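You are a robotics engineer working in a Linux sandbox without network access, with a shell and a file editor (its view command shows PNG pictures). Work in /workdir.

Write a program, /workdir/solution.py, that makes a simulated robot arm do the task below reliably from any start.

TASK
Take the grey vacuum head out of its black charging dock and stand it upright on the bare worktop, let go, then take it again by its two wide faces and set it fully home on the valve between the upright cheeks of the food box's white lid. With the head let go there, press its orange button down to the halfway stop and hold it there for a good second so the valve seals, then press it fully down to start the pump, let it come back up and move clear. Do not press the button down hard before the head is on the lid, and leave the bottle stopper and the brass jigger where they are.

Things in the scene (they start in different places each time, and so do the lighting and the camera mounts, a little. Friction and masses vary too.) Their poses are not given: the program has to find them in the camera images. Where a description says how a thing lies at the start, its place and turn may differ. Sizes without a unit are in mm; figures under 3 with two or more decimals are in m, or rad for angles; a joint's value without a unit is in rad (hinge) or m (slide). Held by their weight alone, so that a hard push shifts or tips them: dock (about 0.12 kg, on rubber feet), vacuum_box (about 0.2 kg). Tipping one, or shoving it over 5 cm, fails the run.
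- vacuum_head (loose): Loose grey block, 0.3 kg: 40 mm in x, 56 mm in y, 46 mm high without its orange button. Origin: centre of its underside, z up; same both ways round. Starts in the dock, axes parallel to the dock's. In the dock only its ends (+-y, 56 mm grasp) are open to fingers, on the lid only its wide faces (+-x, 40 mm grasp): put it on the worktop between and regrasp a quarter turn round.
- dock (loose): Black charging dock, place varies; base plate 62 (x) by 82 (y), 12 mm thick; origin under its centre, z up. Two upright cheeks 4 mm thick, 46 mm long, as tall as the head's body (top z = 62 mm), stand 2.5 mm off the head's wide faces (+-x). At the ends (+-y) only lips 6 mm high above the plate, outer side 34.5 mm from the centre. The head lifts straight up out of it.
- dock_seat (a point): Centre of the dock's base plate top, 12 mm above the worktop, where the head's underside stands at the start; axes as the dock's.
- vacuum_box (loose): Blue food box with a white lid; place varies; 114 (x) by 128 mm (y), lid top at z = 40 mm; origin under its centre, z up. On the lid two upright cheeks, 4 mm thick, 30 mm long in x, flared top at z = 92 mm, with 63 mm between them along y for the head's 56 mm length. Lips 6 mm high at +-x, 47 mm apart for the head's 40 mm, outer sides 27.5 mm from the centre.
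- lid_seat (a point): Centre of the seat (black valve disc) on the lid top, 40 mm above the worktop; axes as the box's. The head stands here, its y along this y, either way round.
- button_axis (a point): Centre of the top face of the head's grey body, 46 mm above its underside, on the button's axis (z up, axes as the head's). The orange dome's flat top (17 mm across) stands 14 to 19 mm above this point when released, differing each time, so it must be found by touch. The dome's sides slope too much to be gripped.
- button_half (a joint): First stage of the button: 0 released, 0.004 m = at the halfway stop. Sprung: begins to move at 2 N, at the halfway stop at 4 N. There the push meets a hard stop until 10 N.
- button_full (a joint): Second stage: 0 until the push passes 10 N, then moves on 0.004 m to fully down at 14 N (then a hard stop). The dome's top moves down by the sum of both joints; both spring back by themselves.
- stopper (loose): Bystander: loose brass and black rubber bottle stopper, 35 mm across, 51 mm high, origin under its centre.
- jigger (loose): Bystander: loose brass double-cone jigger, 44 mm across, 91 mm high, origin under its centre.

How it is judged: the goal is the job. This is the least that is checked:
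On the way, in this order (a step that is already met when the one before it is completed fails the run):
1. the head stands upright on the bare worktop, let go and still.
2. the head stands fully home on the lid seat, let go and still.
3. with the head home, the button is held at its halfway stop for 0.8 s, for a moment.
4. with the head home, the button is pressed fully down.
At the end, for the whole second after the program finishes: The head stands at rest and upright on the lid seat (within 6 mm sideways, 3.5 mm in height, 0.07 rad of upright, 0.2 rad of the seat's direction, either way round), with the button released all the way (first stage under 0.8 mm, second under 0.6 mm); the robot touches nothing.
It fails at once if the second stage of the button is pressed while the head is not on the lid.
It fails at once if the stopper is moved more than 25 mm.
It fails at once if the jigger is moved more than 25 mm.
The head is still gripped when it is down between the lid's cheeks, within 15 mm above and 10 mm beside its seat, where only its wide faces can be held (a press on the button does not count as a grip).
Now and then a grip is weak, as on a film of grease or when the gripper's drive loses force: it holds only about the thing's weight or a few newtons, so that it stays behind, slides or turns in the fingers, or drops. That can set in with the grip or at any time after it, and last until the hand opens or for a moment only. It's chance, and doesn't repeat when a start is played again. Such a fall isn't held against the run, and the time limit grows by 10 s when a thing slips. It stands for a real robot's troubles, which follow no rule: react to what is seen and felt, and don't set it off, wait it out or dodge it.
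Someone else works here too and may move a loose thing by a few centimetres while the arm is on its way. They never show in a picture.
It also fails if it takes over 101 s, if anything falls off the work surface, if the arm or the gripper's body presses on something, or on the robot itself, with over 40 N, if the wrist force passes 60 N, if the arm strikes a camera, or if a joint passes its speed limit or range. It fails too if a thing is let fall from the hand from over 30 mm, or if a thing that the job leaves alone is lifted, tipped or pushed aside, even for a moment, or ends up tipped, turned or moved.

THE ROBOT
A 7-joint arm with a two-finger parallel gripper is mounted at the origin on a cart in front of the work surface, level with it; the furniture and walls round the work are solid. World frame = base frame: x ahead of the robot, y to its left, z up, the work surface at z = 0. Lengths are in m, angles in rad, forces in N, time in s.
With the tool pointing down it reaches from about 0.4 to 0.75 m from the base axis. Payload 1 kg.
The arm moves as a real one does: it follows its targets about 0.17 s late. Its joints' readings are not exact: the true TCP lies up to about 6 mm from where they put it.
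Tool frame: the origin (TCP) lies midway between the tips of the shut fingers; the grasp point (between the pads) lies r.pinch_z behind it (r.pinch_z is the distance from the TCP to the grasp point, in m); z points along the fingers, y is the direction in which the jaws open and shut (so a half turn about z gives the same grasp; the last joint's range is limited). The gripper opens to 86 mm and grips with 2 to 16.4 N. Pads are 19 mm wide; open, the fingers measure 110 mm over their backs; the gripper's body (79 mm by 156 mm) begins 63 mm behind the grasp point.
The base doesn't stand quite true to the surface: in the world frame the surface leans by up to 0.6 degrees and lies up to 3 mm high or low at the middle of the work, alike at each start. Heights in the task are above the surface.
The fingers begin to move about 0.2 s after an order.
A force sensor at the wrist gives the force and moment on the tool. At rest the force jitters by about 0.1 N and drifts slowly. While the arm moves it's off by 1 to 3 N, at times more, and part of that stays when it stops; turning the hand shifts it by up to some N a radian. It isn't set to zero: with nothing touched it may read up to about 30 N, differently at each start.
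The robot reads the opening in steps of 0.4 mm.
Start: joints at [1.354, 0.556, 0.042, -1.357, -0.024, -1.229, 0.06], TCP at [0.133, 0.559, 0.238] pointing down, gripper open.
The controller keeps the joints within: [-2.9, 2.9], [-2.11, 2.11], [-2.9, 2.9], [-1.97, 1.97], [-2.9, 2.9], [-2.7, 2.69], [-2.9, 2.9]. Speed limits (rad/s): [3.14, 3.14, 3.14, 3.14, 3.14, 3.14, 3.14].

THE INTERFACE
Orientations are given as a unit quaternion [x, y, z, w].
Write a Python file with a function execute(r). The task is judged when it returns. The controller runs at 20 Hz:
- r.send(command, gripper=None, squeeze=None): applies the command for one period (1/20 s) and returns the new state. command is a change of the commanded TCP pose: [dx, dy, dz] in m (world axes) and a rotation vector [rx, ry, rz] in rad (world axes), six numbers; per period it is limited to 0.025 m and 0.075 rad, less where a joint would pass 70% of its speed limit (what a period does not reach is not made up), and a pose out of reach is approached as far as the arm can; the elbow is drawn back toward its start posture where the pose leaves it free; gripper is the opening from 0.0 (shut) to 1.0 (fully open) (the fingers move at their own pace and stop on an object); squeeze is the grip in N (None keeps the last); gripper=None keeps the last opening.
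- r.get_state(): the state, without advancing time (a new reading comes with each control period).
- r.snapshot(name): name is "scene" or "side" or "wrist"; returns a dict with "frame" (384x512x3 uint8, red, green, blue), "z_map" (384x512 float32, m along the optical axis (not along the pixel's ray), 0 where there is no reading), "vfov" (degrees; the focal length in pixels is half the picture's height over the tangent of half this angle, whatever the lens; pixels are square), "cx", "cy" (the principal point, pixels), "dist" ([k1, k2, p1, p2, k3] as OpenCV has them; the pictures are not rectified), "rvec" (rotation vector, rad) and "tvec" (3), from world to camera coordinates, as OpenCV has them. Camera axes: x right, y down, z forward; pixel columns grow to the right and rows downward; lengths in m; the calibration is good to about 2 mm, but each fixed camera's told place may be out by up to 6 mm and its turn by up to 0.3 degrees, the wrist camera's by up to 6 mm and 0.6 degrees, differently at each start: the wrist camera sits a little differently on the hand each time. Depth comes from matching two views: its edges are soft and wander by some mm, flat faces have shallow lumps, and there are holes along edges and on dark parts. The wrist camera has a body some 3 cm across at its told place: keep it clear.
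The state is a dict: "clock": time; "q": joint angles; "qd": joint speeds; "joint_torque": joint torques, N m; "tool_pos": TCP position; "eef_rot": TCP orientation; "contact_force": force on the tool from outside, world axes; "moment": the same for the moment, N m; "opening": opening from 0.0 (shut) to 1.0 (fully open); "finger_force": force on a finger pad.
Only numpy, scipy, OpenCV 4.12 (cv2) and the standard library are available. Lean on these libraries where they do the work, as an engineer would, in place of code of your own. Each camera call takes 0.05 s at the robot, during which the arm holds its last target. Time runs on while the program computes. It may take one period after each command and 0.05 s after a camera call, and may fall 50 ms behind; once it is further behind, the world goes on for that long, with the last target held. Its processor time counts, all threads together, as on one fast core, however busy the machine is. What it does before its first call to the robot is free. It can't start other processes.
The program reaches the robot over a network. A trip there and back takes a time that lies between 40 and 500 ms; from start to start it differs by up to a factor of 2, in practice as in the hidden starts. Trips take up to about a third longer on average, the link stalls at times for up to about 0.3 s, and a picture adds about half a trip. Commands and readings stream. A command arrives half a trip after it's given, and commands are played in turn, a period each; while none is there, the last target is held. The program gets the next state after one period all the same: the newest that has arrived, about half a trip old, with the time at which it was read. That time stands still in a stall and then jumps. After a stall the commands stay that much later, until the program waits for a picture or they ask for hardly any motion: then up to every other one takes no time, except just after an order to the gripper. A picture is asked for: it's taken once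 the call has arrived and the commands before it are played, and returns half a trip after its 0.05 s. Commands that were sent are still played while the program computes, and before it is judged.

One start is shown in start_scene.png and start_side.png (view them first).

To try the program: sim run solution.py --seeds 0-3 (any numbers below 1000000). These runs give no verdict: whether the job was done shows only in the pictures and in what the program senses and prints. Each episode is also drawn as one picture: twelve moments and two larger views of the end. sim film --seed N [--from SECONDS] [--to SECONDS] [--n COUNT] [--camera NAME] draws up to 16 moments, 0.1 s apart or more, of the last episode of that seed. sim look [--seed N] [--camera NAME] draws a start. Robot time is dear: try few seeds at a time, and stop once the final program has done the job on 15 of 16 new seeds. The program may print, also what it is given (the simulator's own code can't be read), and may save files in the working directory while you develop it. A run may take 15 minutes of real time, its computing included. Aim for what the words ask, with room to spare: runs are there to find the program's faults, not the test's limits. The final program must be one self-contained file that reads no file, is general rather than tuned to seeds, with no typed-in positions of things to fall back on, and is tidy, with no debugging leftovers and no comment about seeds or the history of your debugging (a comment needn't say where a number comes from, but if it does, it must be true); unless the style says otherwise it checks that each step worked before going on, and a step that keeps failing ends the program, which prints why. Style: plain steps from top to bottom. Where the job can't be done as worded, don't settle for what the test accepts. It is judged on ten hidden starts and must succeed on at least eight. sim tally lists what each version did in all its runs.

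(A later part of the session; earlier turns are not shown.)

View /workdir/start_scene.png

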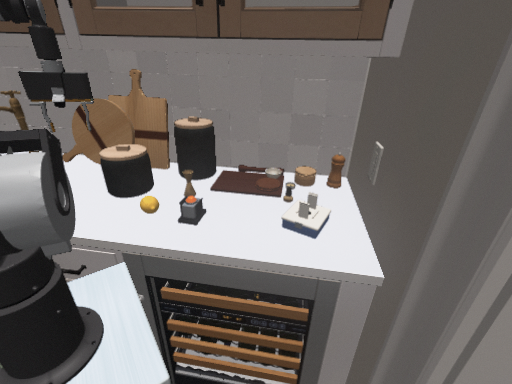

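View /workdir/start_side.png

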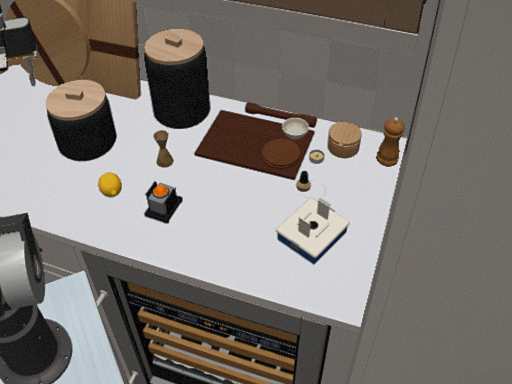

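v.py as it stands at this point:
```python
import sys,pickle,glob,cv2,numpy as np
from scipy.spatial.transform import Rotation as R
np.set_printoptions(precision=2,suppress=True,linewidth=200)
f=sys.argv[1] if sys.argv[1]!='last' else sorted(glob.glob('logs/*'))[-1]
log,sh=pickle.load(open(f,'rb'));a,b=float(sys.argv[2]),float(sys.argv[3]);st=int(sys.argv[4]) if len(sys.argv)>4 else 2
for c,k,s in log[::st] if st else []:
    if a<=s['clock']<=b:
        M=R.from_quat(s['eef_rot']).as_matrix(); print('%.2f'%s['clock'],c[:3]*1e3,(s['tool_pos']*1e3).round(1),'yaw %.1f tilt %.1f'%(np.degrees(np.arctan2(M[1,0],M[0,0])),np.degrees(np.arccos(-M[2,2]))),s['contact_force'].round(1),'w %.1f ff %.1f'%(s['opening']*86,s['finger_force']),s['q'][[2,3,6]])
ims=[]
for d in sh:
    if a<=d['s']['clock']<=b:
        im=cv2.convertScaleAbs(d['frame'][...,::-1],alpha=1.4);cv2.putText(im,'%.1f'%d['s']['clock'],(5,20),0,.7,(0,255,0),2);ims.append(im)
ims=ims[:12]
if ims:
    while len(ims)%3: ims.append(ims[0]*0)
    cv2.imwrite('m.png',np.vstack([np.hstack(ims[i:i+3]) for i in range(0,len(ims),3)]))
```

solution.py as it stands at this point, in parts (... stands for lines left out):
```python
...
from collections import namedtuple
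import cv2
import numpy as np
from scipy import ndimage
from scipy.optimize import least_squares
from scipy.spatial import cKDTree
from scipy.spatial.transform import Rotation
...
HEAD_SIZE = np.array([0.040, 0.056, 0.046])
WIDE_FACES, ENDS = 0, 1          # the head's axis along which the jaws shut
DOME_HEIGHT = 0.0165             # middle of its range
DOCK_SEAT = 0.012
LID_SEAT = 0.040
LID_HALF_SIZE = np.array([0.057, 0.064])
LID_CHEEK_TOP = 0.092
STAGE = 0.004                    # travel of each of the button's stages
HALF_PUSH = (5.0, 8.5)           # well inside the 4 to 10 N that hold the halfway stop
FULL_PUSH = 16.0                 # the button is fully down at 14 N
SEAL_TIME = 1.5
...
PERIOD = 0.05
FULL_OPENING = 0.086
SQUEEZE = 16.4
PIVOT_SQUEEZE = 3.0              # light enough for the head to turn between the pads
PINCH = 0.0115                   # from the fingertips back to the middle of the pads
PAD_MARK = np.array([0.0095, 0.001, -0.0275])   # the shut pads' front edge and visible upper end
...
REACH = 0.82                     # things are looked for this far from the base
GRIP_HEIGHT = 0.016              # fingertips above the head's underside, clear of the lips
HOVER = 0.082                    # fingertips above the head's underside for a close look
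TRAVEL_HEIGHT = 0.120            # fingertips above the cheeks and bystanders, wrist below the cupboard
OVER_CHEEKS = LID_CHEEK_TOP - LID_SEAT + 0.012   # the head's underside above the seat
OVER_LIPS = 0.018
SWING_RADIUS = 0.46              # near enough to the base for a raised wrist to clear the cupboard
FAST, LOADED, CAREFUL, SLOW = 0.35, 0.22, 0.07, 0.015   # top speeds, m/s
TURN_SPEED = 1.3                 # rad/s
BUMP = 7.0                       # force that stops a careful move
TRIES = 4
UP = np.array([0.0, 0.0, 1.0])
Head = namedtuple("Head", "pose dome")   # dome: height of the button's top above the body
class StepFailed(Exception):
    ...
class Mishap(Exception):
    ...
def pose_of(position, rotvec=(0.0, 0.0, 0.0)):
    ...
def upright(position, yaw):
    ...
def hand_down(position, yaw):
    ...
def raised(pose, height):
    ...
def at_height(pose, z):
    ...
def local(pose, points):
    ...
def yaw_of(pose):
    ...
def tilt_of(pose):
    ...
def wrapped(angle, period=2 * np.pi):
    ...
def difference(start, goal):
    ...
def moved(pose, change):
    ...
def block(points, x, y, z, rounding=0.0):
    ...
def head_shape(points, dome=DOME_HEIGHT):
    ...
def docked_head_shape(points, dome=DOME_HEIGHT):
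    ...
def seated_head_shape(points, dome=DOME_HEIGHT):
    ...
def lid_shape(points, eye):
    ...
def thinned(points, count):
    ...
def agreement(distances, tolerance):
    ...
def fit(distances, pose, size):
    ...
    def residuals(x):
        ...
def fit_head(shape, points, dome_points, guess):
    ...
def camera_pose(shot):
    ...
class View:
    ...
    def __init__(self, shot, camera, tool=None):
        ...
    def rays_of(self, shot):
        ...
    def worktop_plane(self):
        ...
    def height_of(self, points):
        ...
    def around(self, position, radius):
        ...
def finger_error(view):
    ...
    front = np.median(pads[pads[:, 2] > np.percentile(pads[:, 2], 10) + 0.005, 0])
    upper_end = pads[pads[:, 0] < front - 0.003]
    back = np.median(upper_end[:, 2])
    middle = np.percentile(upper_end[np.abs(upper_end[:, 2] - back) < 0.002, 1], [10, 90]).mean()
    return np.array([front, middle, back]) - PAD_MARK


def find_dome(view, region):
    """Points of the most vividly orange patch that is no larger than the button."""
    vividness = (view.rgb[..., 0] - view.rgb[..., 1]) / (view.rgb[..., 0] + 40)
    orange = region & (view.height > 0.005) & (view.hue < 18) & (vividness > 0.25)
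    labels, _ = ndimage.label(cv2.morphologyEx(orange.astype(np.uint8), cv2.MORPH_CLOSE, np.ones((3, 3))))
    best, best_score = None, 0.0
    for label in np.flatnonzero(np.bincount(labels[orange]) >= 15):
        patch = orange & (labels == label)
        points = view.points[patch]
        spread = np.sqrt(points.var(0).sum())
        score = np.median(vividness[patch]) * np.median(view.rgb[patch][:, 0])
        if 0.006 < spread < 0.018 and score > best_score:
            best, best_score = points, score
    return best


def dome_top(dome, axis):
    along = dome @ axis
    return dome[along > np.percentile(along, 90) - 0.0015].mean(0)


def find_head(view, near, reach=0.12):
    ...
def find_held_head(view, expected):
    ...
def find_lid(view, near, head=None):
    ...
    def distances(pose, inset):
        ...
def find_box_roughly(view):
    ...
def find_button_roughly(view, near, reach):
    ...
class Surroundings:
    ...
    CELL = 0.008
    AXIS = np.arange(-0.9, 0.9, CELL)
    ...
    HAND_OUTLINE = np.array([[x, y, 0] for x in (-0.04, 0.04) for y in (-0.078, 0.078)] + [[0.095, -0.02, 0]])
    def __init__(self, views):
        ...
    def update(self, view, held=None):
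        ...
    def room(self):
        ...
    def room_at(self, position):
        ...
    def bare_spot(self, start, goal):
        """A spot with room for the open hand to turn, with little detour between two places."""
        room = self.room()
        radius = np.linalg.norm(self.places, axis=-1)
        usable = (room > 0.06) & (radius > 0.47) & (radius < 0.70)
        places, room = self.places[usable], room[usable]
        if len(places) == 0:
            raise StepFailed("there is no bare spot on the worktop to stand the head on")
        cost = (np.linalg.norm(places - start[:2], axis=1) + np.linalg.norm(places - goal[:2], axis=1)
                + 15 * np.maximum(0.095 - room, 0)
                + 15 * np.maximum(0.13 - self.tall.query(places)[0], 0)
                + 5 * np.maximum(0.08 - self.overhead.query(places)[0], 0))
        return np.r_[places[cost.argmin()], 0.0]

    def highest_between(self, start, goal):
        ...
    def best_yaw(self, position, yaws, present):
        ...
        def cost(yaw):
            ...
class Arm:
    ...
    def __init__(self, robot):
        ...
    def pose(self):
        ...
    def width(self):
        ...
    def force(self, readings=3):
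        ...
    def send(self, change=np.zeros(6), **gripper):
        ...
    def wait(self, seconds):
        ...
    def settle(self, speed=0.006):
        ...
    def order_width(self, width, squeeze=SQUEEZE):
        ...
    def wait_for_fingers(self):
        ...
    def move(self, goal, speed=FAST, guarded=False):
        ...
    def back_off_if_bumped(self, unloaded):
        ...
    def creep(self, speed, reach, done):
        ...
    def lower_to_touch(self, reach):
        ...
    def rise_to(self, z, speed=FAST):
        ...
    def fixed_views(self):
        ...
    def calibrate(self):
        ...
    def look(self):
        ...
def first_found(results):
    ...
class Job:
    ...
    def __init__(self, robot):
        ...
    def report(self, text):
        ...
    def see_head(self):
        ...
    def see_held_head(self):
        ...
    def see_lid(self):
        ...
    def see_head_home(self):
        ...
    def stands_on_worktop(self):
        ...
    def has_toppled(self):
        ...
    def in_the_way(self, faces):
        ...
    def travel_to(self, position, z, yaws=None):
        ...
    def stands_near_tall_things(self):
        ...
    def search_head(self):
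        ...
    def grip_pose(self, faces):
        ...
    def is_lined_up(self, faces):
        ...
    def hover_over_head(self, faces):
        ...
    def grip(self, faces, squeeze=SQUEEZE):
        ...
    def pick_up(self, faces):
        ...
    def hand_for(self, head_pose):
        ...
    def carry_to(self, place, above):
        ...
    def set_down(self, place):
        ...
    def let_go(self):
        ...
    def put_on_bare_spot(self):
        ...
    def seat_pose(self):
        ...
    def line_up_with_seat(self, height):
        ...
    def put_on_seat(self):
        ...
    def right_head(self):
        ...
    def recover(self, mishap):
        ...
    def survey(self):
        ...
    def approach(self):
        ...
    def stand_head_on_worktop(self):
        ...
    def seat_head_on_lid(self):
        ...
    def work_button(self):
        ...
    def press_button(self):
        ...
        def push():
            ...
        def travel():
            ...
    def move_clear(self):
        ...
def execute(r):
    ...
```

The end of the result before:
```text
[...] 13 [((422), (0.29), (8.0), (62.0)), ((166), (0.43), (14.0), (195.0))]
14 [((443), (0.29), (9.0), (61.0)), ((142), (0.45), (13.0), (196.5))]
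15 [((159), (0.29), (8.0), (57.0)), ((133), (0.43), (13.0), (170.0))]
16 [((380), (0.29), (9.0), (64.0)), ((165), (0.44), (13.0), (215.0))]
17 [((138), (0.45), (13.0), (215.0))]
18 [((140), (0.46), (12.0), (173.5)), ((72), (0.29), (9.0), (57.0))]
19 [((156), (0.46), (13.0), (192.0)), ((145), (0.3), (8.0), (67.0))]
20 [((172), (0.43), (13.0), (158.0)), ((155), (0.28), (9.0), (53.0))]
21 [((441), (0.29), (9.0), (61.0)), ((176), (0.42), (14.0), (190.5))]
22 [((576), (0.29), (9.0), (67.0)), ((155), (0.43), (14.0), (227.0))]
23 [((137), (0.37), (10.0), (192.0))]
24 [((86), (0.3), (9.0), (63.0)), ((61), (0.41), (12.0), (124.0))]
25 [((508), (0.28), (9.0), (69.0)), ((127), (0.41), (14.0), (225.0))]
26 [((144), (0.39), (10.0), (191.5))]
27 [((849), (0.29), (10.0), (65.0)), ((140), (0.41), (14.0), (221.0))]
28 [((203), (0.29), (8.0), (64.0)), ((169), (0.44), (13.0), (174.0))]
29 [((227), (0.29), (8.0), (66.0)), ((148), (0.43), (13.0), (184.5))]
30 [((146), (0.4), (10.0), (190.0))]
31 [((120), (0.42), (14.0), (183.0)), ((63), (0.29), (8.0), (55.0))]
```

```bash
cd /workdir; python3 - <<'E'
s=open('solution.py').read()
def rep(a,b):
    global s
    assert a in s,a
    s=s.replace(a,b)
def between(a,b,new):
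    global s
    i=s.index(a);j=s.index(b,i) if b else len(s);s=s[:i]+new+s[j:]
between("def find_dome","def dome_top",'''def find_dome(view, region):
    """Points of the brightest, most vividly orange patch that has the button's size."""
    red = view.rgb[..., 0]
    vividness = (red - view.rgb[..., 1]) / (red + 40)
    candidates = []
    for threshold in (0.25, 0.16):       # haze washes the colour out
        orange = region & (view.height > 0.005) & (view.hue < 18) & (vividness > threshold)
        labels, _ = ndimage.label(cv2.morphologyEx(orange.astype(np.uint8), cv2.MORPH_CLOSE, np.ones((3, 3))))
        for label in np.flatnonzero(np.bincount(labels[orange]) >= 15):
            patch = orange & (labels == label)
            points = view.points[patch]
            if 0.006 < np.sqrt(points.var(0).sum()) < 0.018:
                candidates.append((np.median((red * vividness)[patch]), points))
    return max(candidates, key=lambda candidate: candidate[0])[1] if candidates else None


''')
rep('''        places, room = self.places[usable], room[usable]
''','''        to_high_things = ndimage.distance_transform_edt(~(self.height > 0.075))[usable] * self.CELL
        places, room = self.places[usable], room[usable]
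''')
rep('''                + 15 * np.maximum(0.13''','''                + 15 * np.maximum(0.11 - to_high_things, 0)
                + 15 * np.maximum(0.13''')
open('solution.py','w').write(s)
E
cat solution.py dbg.py > dev.py; sim run dev.py --seeds 8-15 > o.txt; grep -v 'find_' o.txt
```

```text
seed 8: ran (55.31 s, 1.07 s of it while the program computed)
  peaks (forces smoothed over 0.04 s; joint_speed as a share of its limit): {'wrist_N': 18.91, 'joint_speed': 0.35}; upsets: ['vacuum_box was moved 16 mm at 17.4 s']
  printed:
       1.2 finger_error [-1.7 -2.8 -1.3]
     23.9 s  the head stands on the worktop
     40.4 s  the head is home on the lid
    touch -0.0
     47.4 s  held the halfway stop: 4.1 mm, 6.3 N
     50.0 s  pressed fully down: 8.4 mm, 18.0 N
     53.9 s  done
    logs/1799219053731.pkl
seed 9: ran (53.37 s, 1.03 s of it while the program computed)
  peaks (forces smoothed over 0.04 s; joint_speed as a share of its limit): {'wrist_N': 20.12, 'joint_speed': 0.37}; upsets: ['vacuum_box was moved 22 mm at 3.6 s']
  printed:
       1.1 finger_error [ 0.1  1.8 -1.8]
     23.5 s  the head stands on the worktop
     39.5 s  the head is home on the lid
    touch -0.1
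     46.2 s  held the halfway stop: 4.1 mm, 7.3 N
     48.2 s  pressed fully down: 8.4 mm, 19.8 N
     52.0 s  done
    logs/1799219048365.pkl
seed 10: ran (50.32 s, 0.87 s of it while the program computed)
  peaks (forces smoothed over 0.04 s; joint_speed as a share of its limit): {'wrist_N': 18.59, 'joint_speed': 0.35}
  printed:
       1.2 finger_error [-3.8 -4.1  3.4]
     21.1 s  the head stands on the worktop
     35.8 s  the head is home on the lid
    touch 0.0
     42.7 s  held the halfway stop: 4.1 mm, 6.5 N
     45.1 s  pressed fully down: 8.3 mm, 18.0 N
     48.9 s  done
    logs/1799219051886.pkl
seed 11: ran (51.95 s, 0.88 s of it while the program computed)
  peaks (forces smoothed over 0.04 s; joint_speed as a share of its limit): {'wrist_N': 21.82, 'joint_speed': 0.33}
  printed:
       1.2 finger_error [-5.   1.2  1.8]
     22.8 s  the head stands on the worktop
     37.8 s  the head is home on the lid
    touch -0.1
     44.5 s  held the halfway stop: 4.1 mm, 7.7 N
     46.6 s  pressed fully down: 8.4 mm, 20.9 N
     50.5 s  done
    logs/1799219050543.pkl
seed 12: ran (51.27 s, 0.97 s of it while the program computed)
  peaks (forces smoothed over 0.04 s; joint_speed as a share of its limit): {'wrist_N': 20.89, 'joint_speed': 0.35}
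  printed:
       1.1 finger_error [ 1.9 -1.  -3.7]
     22.3 s  the head stands on the worktop
     37.4 s  the head is home on the lid
    touch -0.1
     44.2 s  held the halfway stop: 4.1 mm, 7.1 N
     46.1 s  pressed fully down: 8.4 mm, 20.3 N
     49.9 s  done
    logs/1799219108026.pkl
seed 13: ran (52.93 s, 1.02 s of it while the program computed)
  peaks (forces smoothed over 0.04 s; joint_speed as a share of its limit): {'wrist_N': 19.26, 'joint_speed': 0.33}; upsets: ['vacuum_box was moved 32 mm at 9.1 s']
  printed:
       1.2 finger_error [-0.1  2.5 -2.9]
     22.4 s  the head stands on the worktop
     38.3 s  the head is home on the lid
    touch 0.0
     45.4 s  held the halfway stop: 4.1 mm, 6.5 N
     47.6 s  pressed fully down: 8.3 mm, 17.6 N
     51.5 s  done
    logs/1799219110968.pkl
seed 14: ran (53.86 s, 0.85 s of it while the program computed)
  peaks (forces smoothed over 0.04 s; joint_speed as a share of its limit): {'wrist_N': 18.81, 'joint_speed': 0.35}
  printed:
       1.2 finger_error [-2.7  1.  -1.1]
     22.6 s  the head stands on the worktop
     38.1 s  the head is home on the lid
    touch -0.2
     45.7 s  held the halfway stop: 4.1 mm, 6.4 N
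     48.4 s  pressed fully down: 8.4 mm, 18.1 N
     52.4 s  done
    logs/1799219112360.pkl
seed 15: ran (55.91 s, 1.0 s of it while the program computed)
  peaks (forces smoothed over 0.04 s; joint_speed as a share of its limit): {'wrist_N': 21.48, 'joint_speed': 0.37}
  printed:
       1.3 finger_error [ 0.5 -6.  -3.3]
     24.8 s  the head stands on the worktop
     41.0 s  the head is home on the lid
    touch -0.1
     48.2 s  held the halfway stop: 4.1 mm, 7.9 N
     50.4 s  pressed fully down: 8.4 mm, 20.5 N
     54.4 s  done
    logs/1799219119802.pkl
seed 8 drawn, picture: /workdir/pics/film_20_8.png
seed 9 drawn, picture: /workdir/pics/film_20_9.png
seed 10 drawn, picture: /workdir/pics/film_20_10.png
seed 11 drawn, picture: /workdir/pics/film_20_11.png
seed 12 drawn, picture: /workdir/pics/film_20_12.png
seed 13 drawn, picture: /workdir/pics/film_20_13.png
seed 14 drawn, picture: /workdir/pics/film_20_14.png
seed 15 drawn, picture: /workdir/pics/film_20_15.png
8 run
```

View /workdir/pics/film_20_9.png

```bash
cd /workdir; awk '/^seed (9|15):/{p=1} /^seed (10|8 dr)/{p=0} p' o.txt | grep find_; python3 v.py logs/1799219119802.pkl 44 52 3 | cut -c1-120
```

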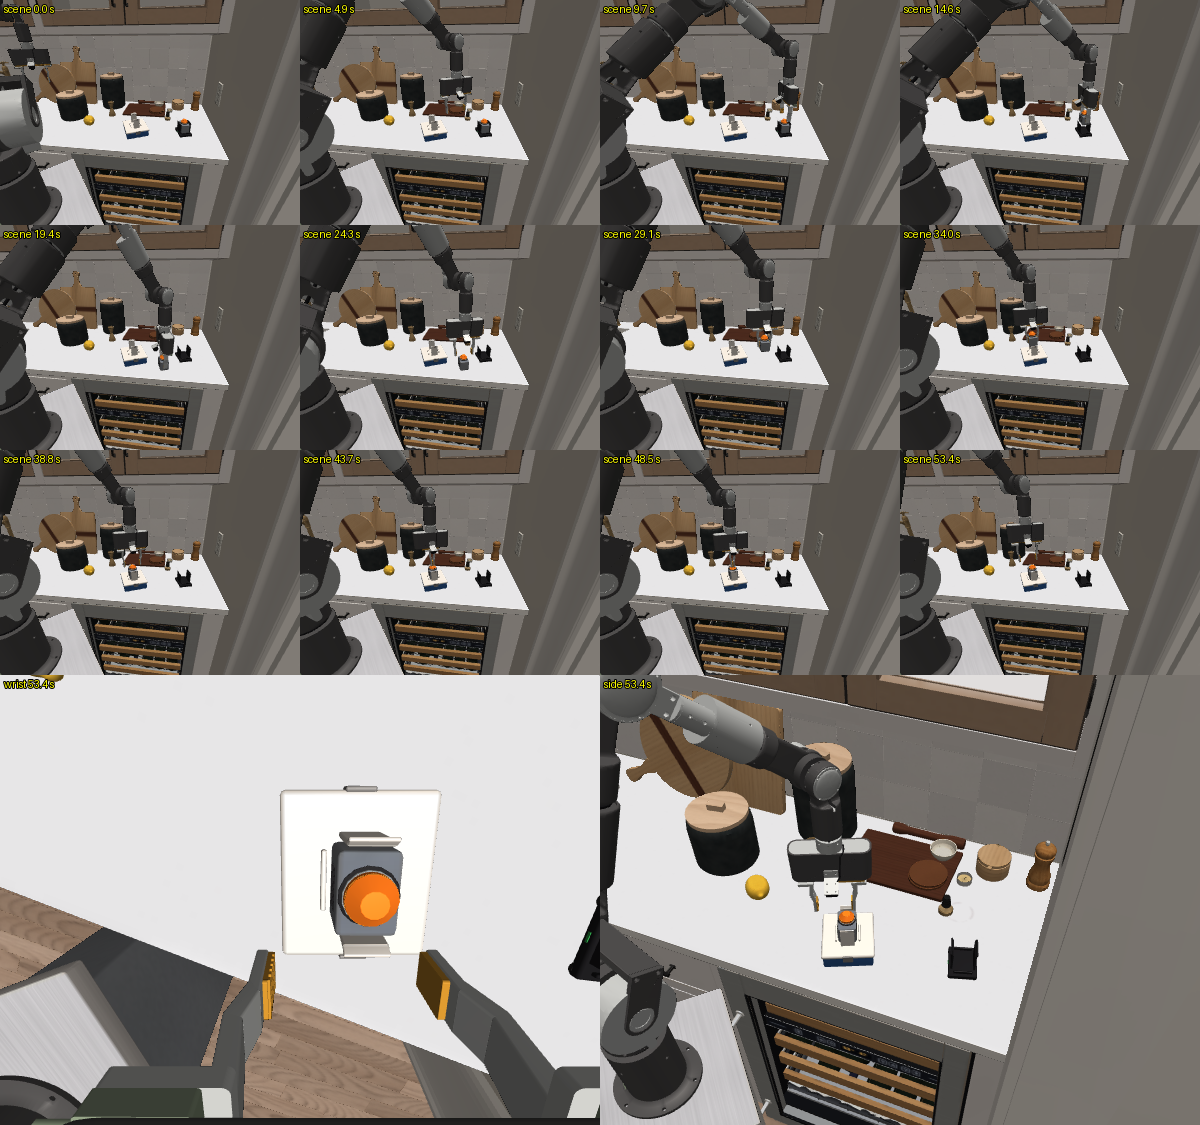

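```text
       6.1 find_head [648.4   3.7  12.2] yaw 150.6 tilt 0.6 h 12.5 dome 18.8 tool [638.4   7.7 119.2]
       9.2 find_head [648.2   2.1  12.1] yaw 151.3 tilt 0.2 h 12.4 dome 18.7 tool [648.6   3.   95.2]
       13.8 find_held_head [648.3   2.7  22.3] yaw 151.1 tilt 0.3 inhand [-0.6 -0.2 16. ]
       16.6 find_held_head [512.4   8.1  90.9] yaw 150.8 tilt 0.1 inhand [-0.6 -0.2 16. ]
       23.5 find_head [5.126e+02 9.700e+00 2.000e-01] yaw 151.5 tilt 0.6 h 0.0 dome 18.8 tool [511.6   7.2  83.9]
       27.8 find_held_head [513.    8.6  10.6] yaw 151.7 tilt 0.2 inhand [-1.4  0.1 14.1]
       31.0 find_held_head [453.7 167.4 104.6] yaw 157.5 tilt 0.4 inhand [-1.4  0.5 14. ]
       31.1 find_lid [443.9 156.6  41.4] yaw 159.0 tilt 1.2
       32.5 find_held_head [443.9 155.8 104.8] yaw 159.2 tilt 0.1 inhand [-1.3  0.5 14. ]
       32.6 find_lid [443.5 156.7  41.6] yaw 158.5 tilt 1.2
       34.9 find_held_head [443.2 158.5  59.7] yaw 158.9 tilt 0.4 inhand [-1.2  0.1 14. ]
       35.0 find_lid [443.1 156.7  41.3] yaw 158.9 tilt 1.5
       39.5 find_head [443.8 156.8  41.6] yaw 158.9 tilt 0.6 h 39.9 dome 18.9 tool [443.4 157.8 121.2]
       39.6 find_lid [443.6 157.1  41.6] yaw 158.4 tilt 1.3
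       50.9 find_head [441.  156.7  41.6] yaw 159.6 tilt 0.8 h 39.9 dome 19.0 tool [443.5 156.1 123.5]
       51.0 find_lid [441.  156.7  41.7] yaw 158.5 tilt 1.1
       6.5 find_head [612.8 -24.   11.8] yaw 150.2 tilt 0.6 h 12.7 dome 17.2 tool [610.  -19.  119.4]
       9.6 find_head [612.9 -22.8  11.8] yaw 150.5 tilt 0.9 h 12.7 dome 17.1 tool [612.4 -23.6  92.3]
       14.4 find_held_head [612.3 -22.7  22. ] yaw 150.3 tilt 1.3 inhand [-1.  -0.2 16.7]
       17.2 find_held_head [536.7  87.2  88.7] yaw 150.2 tilt 0.3 inhand [-0.7 -0.1 16.7]
       24.8 find_head [5.359e+02 8.800e+01 4.000e-01] yaw 150.1 tilt 0.4 h 0.2 dome 17.3 tool [535.8  88.   82.3]
       29.8 find_held_head [536.2  87.9  11. ] yaw 150.3 tilt 0.7 inhand [-0.2 -0.  15.6]
       33.4 find_held_head [452.5 226.7 104. ] yaw 114.8 tilt 0.0 inhand [-0.2 -0.1 15.7]
       33.5 find_lid [455.9 226.7  41.6] yaw 115.7 tilt 0.9
       36.2 find_held_head [456.1 227.   59.6] yaw 115.8 tilt 0.2 inhand [-0.2 -0.1 15.7]
       36.3 find_lid [456.4 226.5  41.6] yaw 115.7 tilt 0.9
       41.1 find_head [456.  226.5  41.8] yaw 115.8 tilt 0.7 h 40.3 dome 17.3 tool [456.5 226.1 121.8]
       41.2 find_lid [456.1 226.8  41.7] yaw 115.5 tilt 0.6
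       53.3 find_head [453.7 225.4  41.8] yaw 115.9 tilt 0.8 h 40.3 dome 17.4 tool [456.9 226.  123.8]
       53.4 find_lid [453.8 225.7  41.7] yaw 115.5 tilt 0.7
44.08 [-0.   -0.   -0.15] [456.8 226.6 108.6] yaw 25.2 tilt 0.1 [-2.4 -2.8  6.1] w 0.4 ff 0.0 [-0.06 -1.72  0.03]
44.23 [-0.   -0.   -0.15] [456.6 226.4 107.7] yaw 25.2 tilt 0.1 [-2.3 -2.6  6. ] w 0.4 ff 0.0 [-0.06 -1.72  0.03]
44.38 [-0.   -0.   -0.15] [456.8 226.3 107.4] yaw 25.3 tilt 0.0 [-2.7 -2.6  5.9] w 0.4 ff 0.0 [-0.06 -1.72  0.03]
44.52 [-0.   -0.   -0.15] [456.8 226.3 107. ] yaw 25.3 tilt 0.0 [-2.7 -2.7  5.9] w 0.4 ff 0.0 [-0.06 -1.72  0.03]
44.67 [-0.   -0.   -0.15] [456.8 226.3 106.5] yaw 25.3 tilt 0.0 [-2.4 -2.4  5.9] w 0.4 ff 0.0 [-0.06 -1.72  0.03]
44.83 [-0.   -0.   -0.15] [456.9 226.3 106.1] yaw 25.3 tilt 0.0 [-2.5 -2.5  5.9] w 0.4 ff 0.0 [-0.06 -1.72  0.03]
44.97 [-0.   -0.   -0.15] [456.9 226.2 105.7] yaw 25.3 tilt 0.0 [-2.5 -2.6  5.6] w 0.4 ff 0.0 [-0.06 -1.72  0.03]
45.12 [-0.   -0.   -0.15] [456.9 226.2 105.2] yaw 25.3 tilt 0.0 [-2.3 -2.7  5.7] w 0.4 ff 0.0 [-0.06 -1.72  0.03]
45.27 [-0.   -0.   -0.15] [456.9 226.2 105.1] yaw 25.3 tilt 0.0 [-3.  -2.7  7.7] w 0.4 ff 0.9 [-0.06 -1.72  0.03]
45.41 [-0.  -0.  -0.2] [456.9 226.3 104.6] yaw 25.3 tilt 0.0 [-3.2 -3.   8.2] w 0.4 ff 1.0 [-0.06 -1.72  0.03]
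45.58 [-0.  -0.  -0.2] [456.9 226.3 104. ] yaw 25.3 tilt 0.0 [-3.2 -2.7  8.3] w 0.4 ff 1.2 [-0.06 -1.72  0.03]
45.72 [-0.  -0.  -0.2] [456.9 226.3 103.5] yaw 25.3 tilt 0.0 [-3.2 -2.9  8.7] w 0.4 ff 1.3 [-0.05 -1.72  0.03]
45.88 [-0.  -0.  -0.2] [456.9 226.3 102.8] yaw 25.3 tilt 0.0 [-3.3 -3.   9. ] w 0.4 ff 1.5 [-0.05 -1.72  0.03]
46.02 [-0.   -0.   -0.06] [456.9 226.3 102.2] yaw 25.3 tilt 0.0 [-3.1 -2.5  9.2] w 0.4 ff 1.6 [-0.05 -1.72  0.03]
46.17 [-0.   -0.   -0.06] [456.9 226.3 101.6] yaw 25.3 tilt 0.0 [-3.3 -2.9  9.5] w 0.4 ff 1.8 [-0.05 -1.72  0.03]
46.33 [-0.   -0.   -0.06] [456.9 226.3 101.1] yaw 25.3 tilt 0.0 [-3.4 -2.6  9.7] w 0.4 ff 1.9 [-0.05 -1.72  0.03]
46.47 [-0.   -0.   -0.06] [456.9 226.3 101. ] yaw 25.3 tilt 0.0 [-3.7 -2.5 10.6] w 0.4 ff 2.4 [-0.05 -1.72  0.03]
46.62 [-0.   -0.   -0.06] [456.9 226.3 101. ] yaw 25.3 tilt 0.0 [-4.  -2.7 11.5] w 0.4 ff 2.9 [-0.05 -1.72  0.03]
46.77 [0. 0. 0.] [456.9 226.3 101. ] yaw 25.3 tilt 0.0 [-4.1 -2.6 12.3] w 0.4 ff 3.3 [-0.05 -1.72  0.03]
46.91 [0. 0. 0.] [456.9 226.3 101. ] yaw 25.3 tilt 0.0 [-4.4 -2.7 12.9] w 0.4 ff 3.6 [-0.05 -1.72  0.03]
47.07 [0. 0. 0.] [456.9 226.3 101. ] yaw 25.3 tilt 0.0 [-4.5 -2.8 13.3] w 0.4 ff 3.7 [-0.05 -1.72  0.03]
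47.22 [0. 0. 0.] [457.  226.3 101. ] yaw 25.3 tilt 0.0 [-4.5 -2.8 13.3] w 0.4 ff 3.8 [-0.05 -1.72  0.03]
47.38 [0. 0. 0.] [456.9 226.3 100.9] yaw 25.3 tilt 0.0 [-4.6 -2.8 13.5] w 0.4 ff 3.9 [-0.05 -1.72  0.03]
47.52 [0. 0. 0.] [456.9 226.3 101. ] yaw 25.3 tilt 0.0 [-4.7 -2.7 13.5] w 0.4 ff 3.9 [-0.05 -1.72  0.03]
47.67 [0. 0. 0.] [456.9 226.3 100.9] yaw 25.3 tilt 0.0 [-4.6 -2.6 13.9] w 0.4 ff 4.0 [-0.05 -1.72  0.03]
47.83 [0. 0. 0.] [456.9 226.3 100.9] yaw 25.3 tilt 0.0 [-4.8 -2.7 13.8] w 0.4 ff 4.0 [-0.05 -1.72  0.03]
47.98 [0. 0. 0.] [456.9 226.3 100.9] yaw 25.3 tilt 0.0 [-4.7 -2.7 13.9] w 0.4 ff 4.1 [-0.05 -1.72  0.03]
48.12 [0. 0. 0.] [456.9 226.3 100.9] yaw 25.3 tilt 0.0 [-4.6 -2.7 14.1] w 0.4 ff 4.1 [-0.05 -1.72  0.03]
48.27 [-0.  -0.  -0.3] [456.9 226.3 100.9] yaw 25.3 tilt 0.0 [-4.7 -2.7 14.1] w 0.4 ff 4.2 [-0.05 -1.72  0.03]
48.42 [-0.  -0.  -0.3] [456.9 226.3 100.9] yaw 25.3 tilt 0.0 [-4.8 -2.7 14.2] w 0.4 ff 4.2 [-0.05 -1.72  0.03]
48.58 [-0.  -0.  -0.3] [457.  226.3 100.9] yaw 25.3 tilt 0.0 [-5.1 -2.8 14.6] w 0.4 ff 4.4 [-0.05 -1.72  0.03]
48.73 [-0.  -0.  -0.3] [457.  226.3 100.7] yaw 25.3 tilt 0.1 [-5.3 -3.  15.8] w 0.4 ff 4.9 [-0.05 -1.72  0.03]
48.88 [-0.  -0.  -0.3] [457.  226.3  99.8] yaw 25.3 tilt 0.0 [-5.6 -2.9 16.6] w 0.4 ff 5.3 [-0.05 -1.72  0.03]
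49.02 [-0.  -0.  -0.3] [457.  226.3  99.1] yaw 25.3 tilt 0.0 [-5.6 -2.9 17.4] w 0.4 ff 5.7 [-0.05 -1.73  0.03]
49.17 [-0.  -0.  -0.3] [457.  226.3  98.4] yaw 25.3 tilt 0.0 [-5.4 -2.8 17.8] w 0.4 ff 6.0 [-0.05 -1.73  0.03]
49.33 [-0.   -0.   -0.15] [457.  226.3  97.6] yaw 25.3 tilt 0.0 [-5.7 -3.1 18.5] w 0.4 ff 6.4 [-0.05 -1.73  0.03]
49.47 [-0.   -0.   -0.15] [457.  226.3  96.9] yaw 25.3 tilt 0.0 [-6.1 -3.  19.4] w 0.4 ff 6.7 [-0.05 -1.73  0.03]
49.62 [-0.   -0.   -0.15] [457.  226.3  96.8] yaw 25.3 tilt 0.0 [-6.9 -3.1 22.1] w 0.4 ff 8.0 [-0.05 -1.73  0.03]
49.77 [0. 0. 0.] [457.  226.3  96.7] yaw 25.3 tilt 0.0 [-7.7 -3.4 23.9] w 0.4 ff 8.9 [-0.05 -1.73  0.03]
49.92 [0. 0. 0.] [457.1 226.3  96.7] yaw 25.3 tilt 0.0 [-8.  -3.5 25.3] w 0.4 ff 9.7 [-0.05 -1.73  0.03]
50.07 [0. 0. 0.] [457.1 226.3  96.7] yaw 25.3 tilt 0.0 [-8.3 -3.5 26.1] w 0.4 ff 10.0 [-0.05 -1.73  0.03]
50.23 [0. 0. 0.] [457.  226.3  96.6] yaw 25.3 tilt 0.0 [-8.2 -3.4 26.6] w 0.4 ff 10.3 [-0.05 -1.73  0.03]
50.38 [0. 0. 0.] [457.1 226.3  96.7] yaw 25.3 tilt 0.0 [-8.3 -3.5 26.6] w 0.4 ff 10.3 [-0.05 -1.73  0.03]
50.52 [0.   0.   0.33] [457.1 226.3  96.7] yaw 25.3 tilt 0.0 [-8.1 -3.3 26.8] w 0.4 ff 10.3 [-0.05 -1.73  0.03]
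50.67 [0.   0.   0.73] [457.1 226.3  96.7] yaw 25.3 tilt 0.0 [-8.2 -3.5 26.8] w 0.4 ff 10.3 [-0.05 -1.73  0.03]
50.82 [0.   0.   0.73] [457.1 226.3  96.7] yaw 25.3 tilt 0.0 [-8.1 -3.4 26.6] w 0.4 ff 10.3 [-0.05 -1.73  0.03]
50.98 [0.   0.   0.73] [457.1 226.3  96.7] yaw 25.3 tilt 0.0 [-7.9 -3.2 26. ] w 0.4 ff 10.1 [-0.05 -1.73  0.03]
51.12 [0.   0.   0.73] [457.  226.3  96.7] yaw 25.3 tilt 0.0 [-6.5 -2.5 24.6] w 0.4 ff 9.2 [-0.05 -1.73  0.03]
51.27 [0.   0.   0.59] [456.9 226.2  96.8] yaw 25.3 tilt 0.1 [-4.1 -1.7 19.9] w 0.4 ff 6.9 [-0.05 -1.73  0.03]
51.42 [0.  0.  0.2] [456.9 226.2  98.1] yaw 25.3 tilt 0.0 [-3.  -1.3 18.1] w 0.4 ff 6.1 [-0.05 -1.73  0.03]
51.58 [0.   0.   2.38] [456.8 226.2  99.8] yaw 25.3 tilt 0.0 [-3.1 -1.1 16.3] w 0.4 ff 5.3 [-0.05 -1.72  0.03]
51.73 [0.   0.   3.18] [456.8 226.2 100.7] yaw 25.3 tilt 0.0 [-2.4 -0.9 15.3] w 0.4 ff 4.9 [-0.05 -1.72  0.03]
51.88 [0.   0.   0.79] [456.1 225.8 102.1] yaw 25.3 tilt 0.2 [-0.1 -1.5  8.2] w 0.4 ff 1.6 [-0.05 -1.72  0.03]
```

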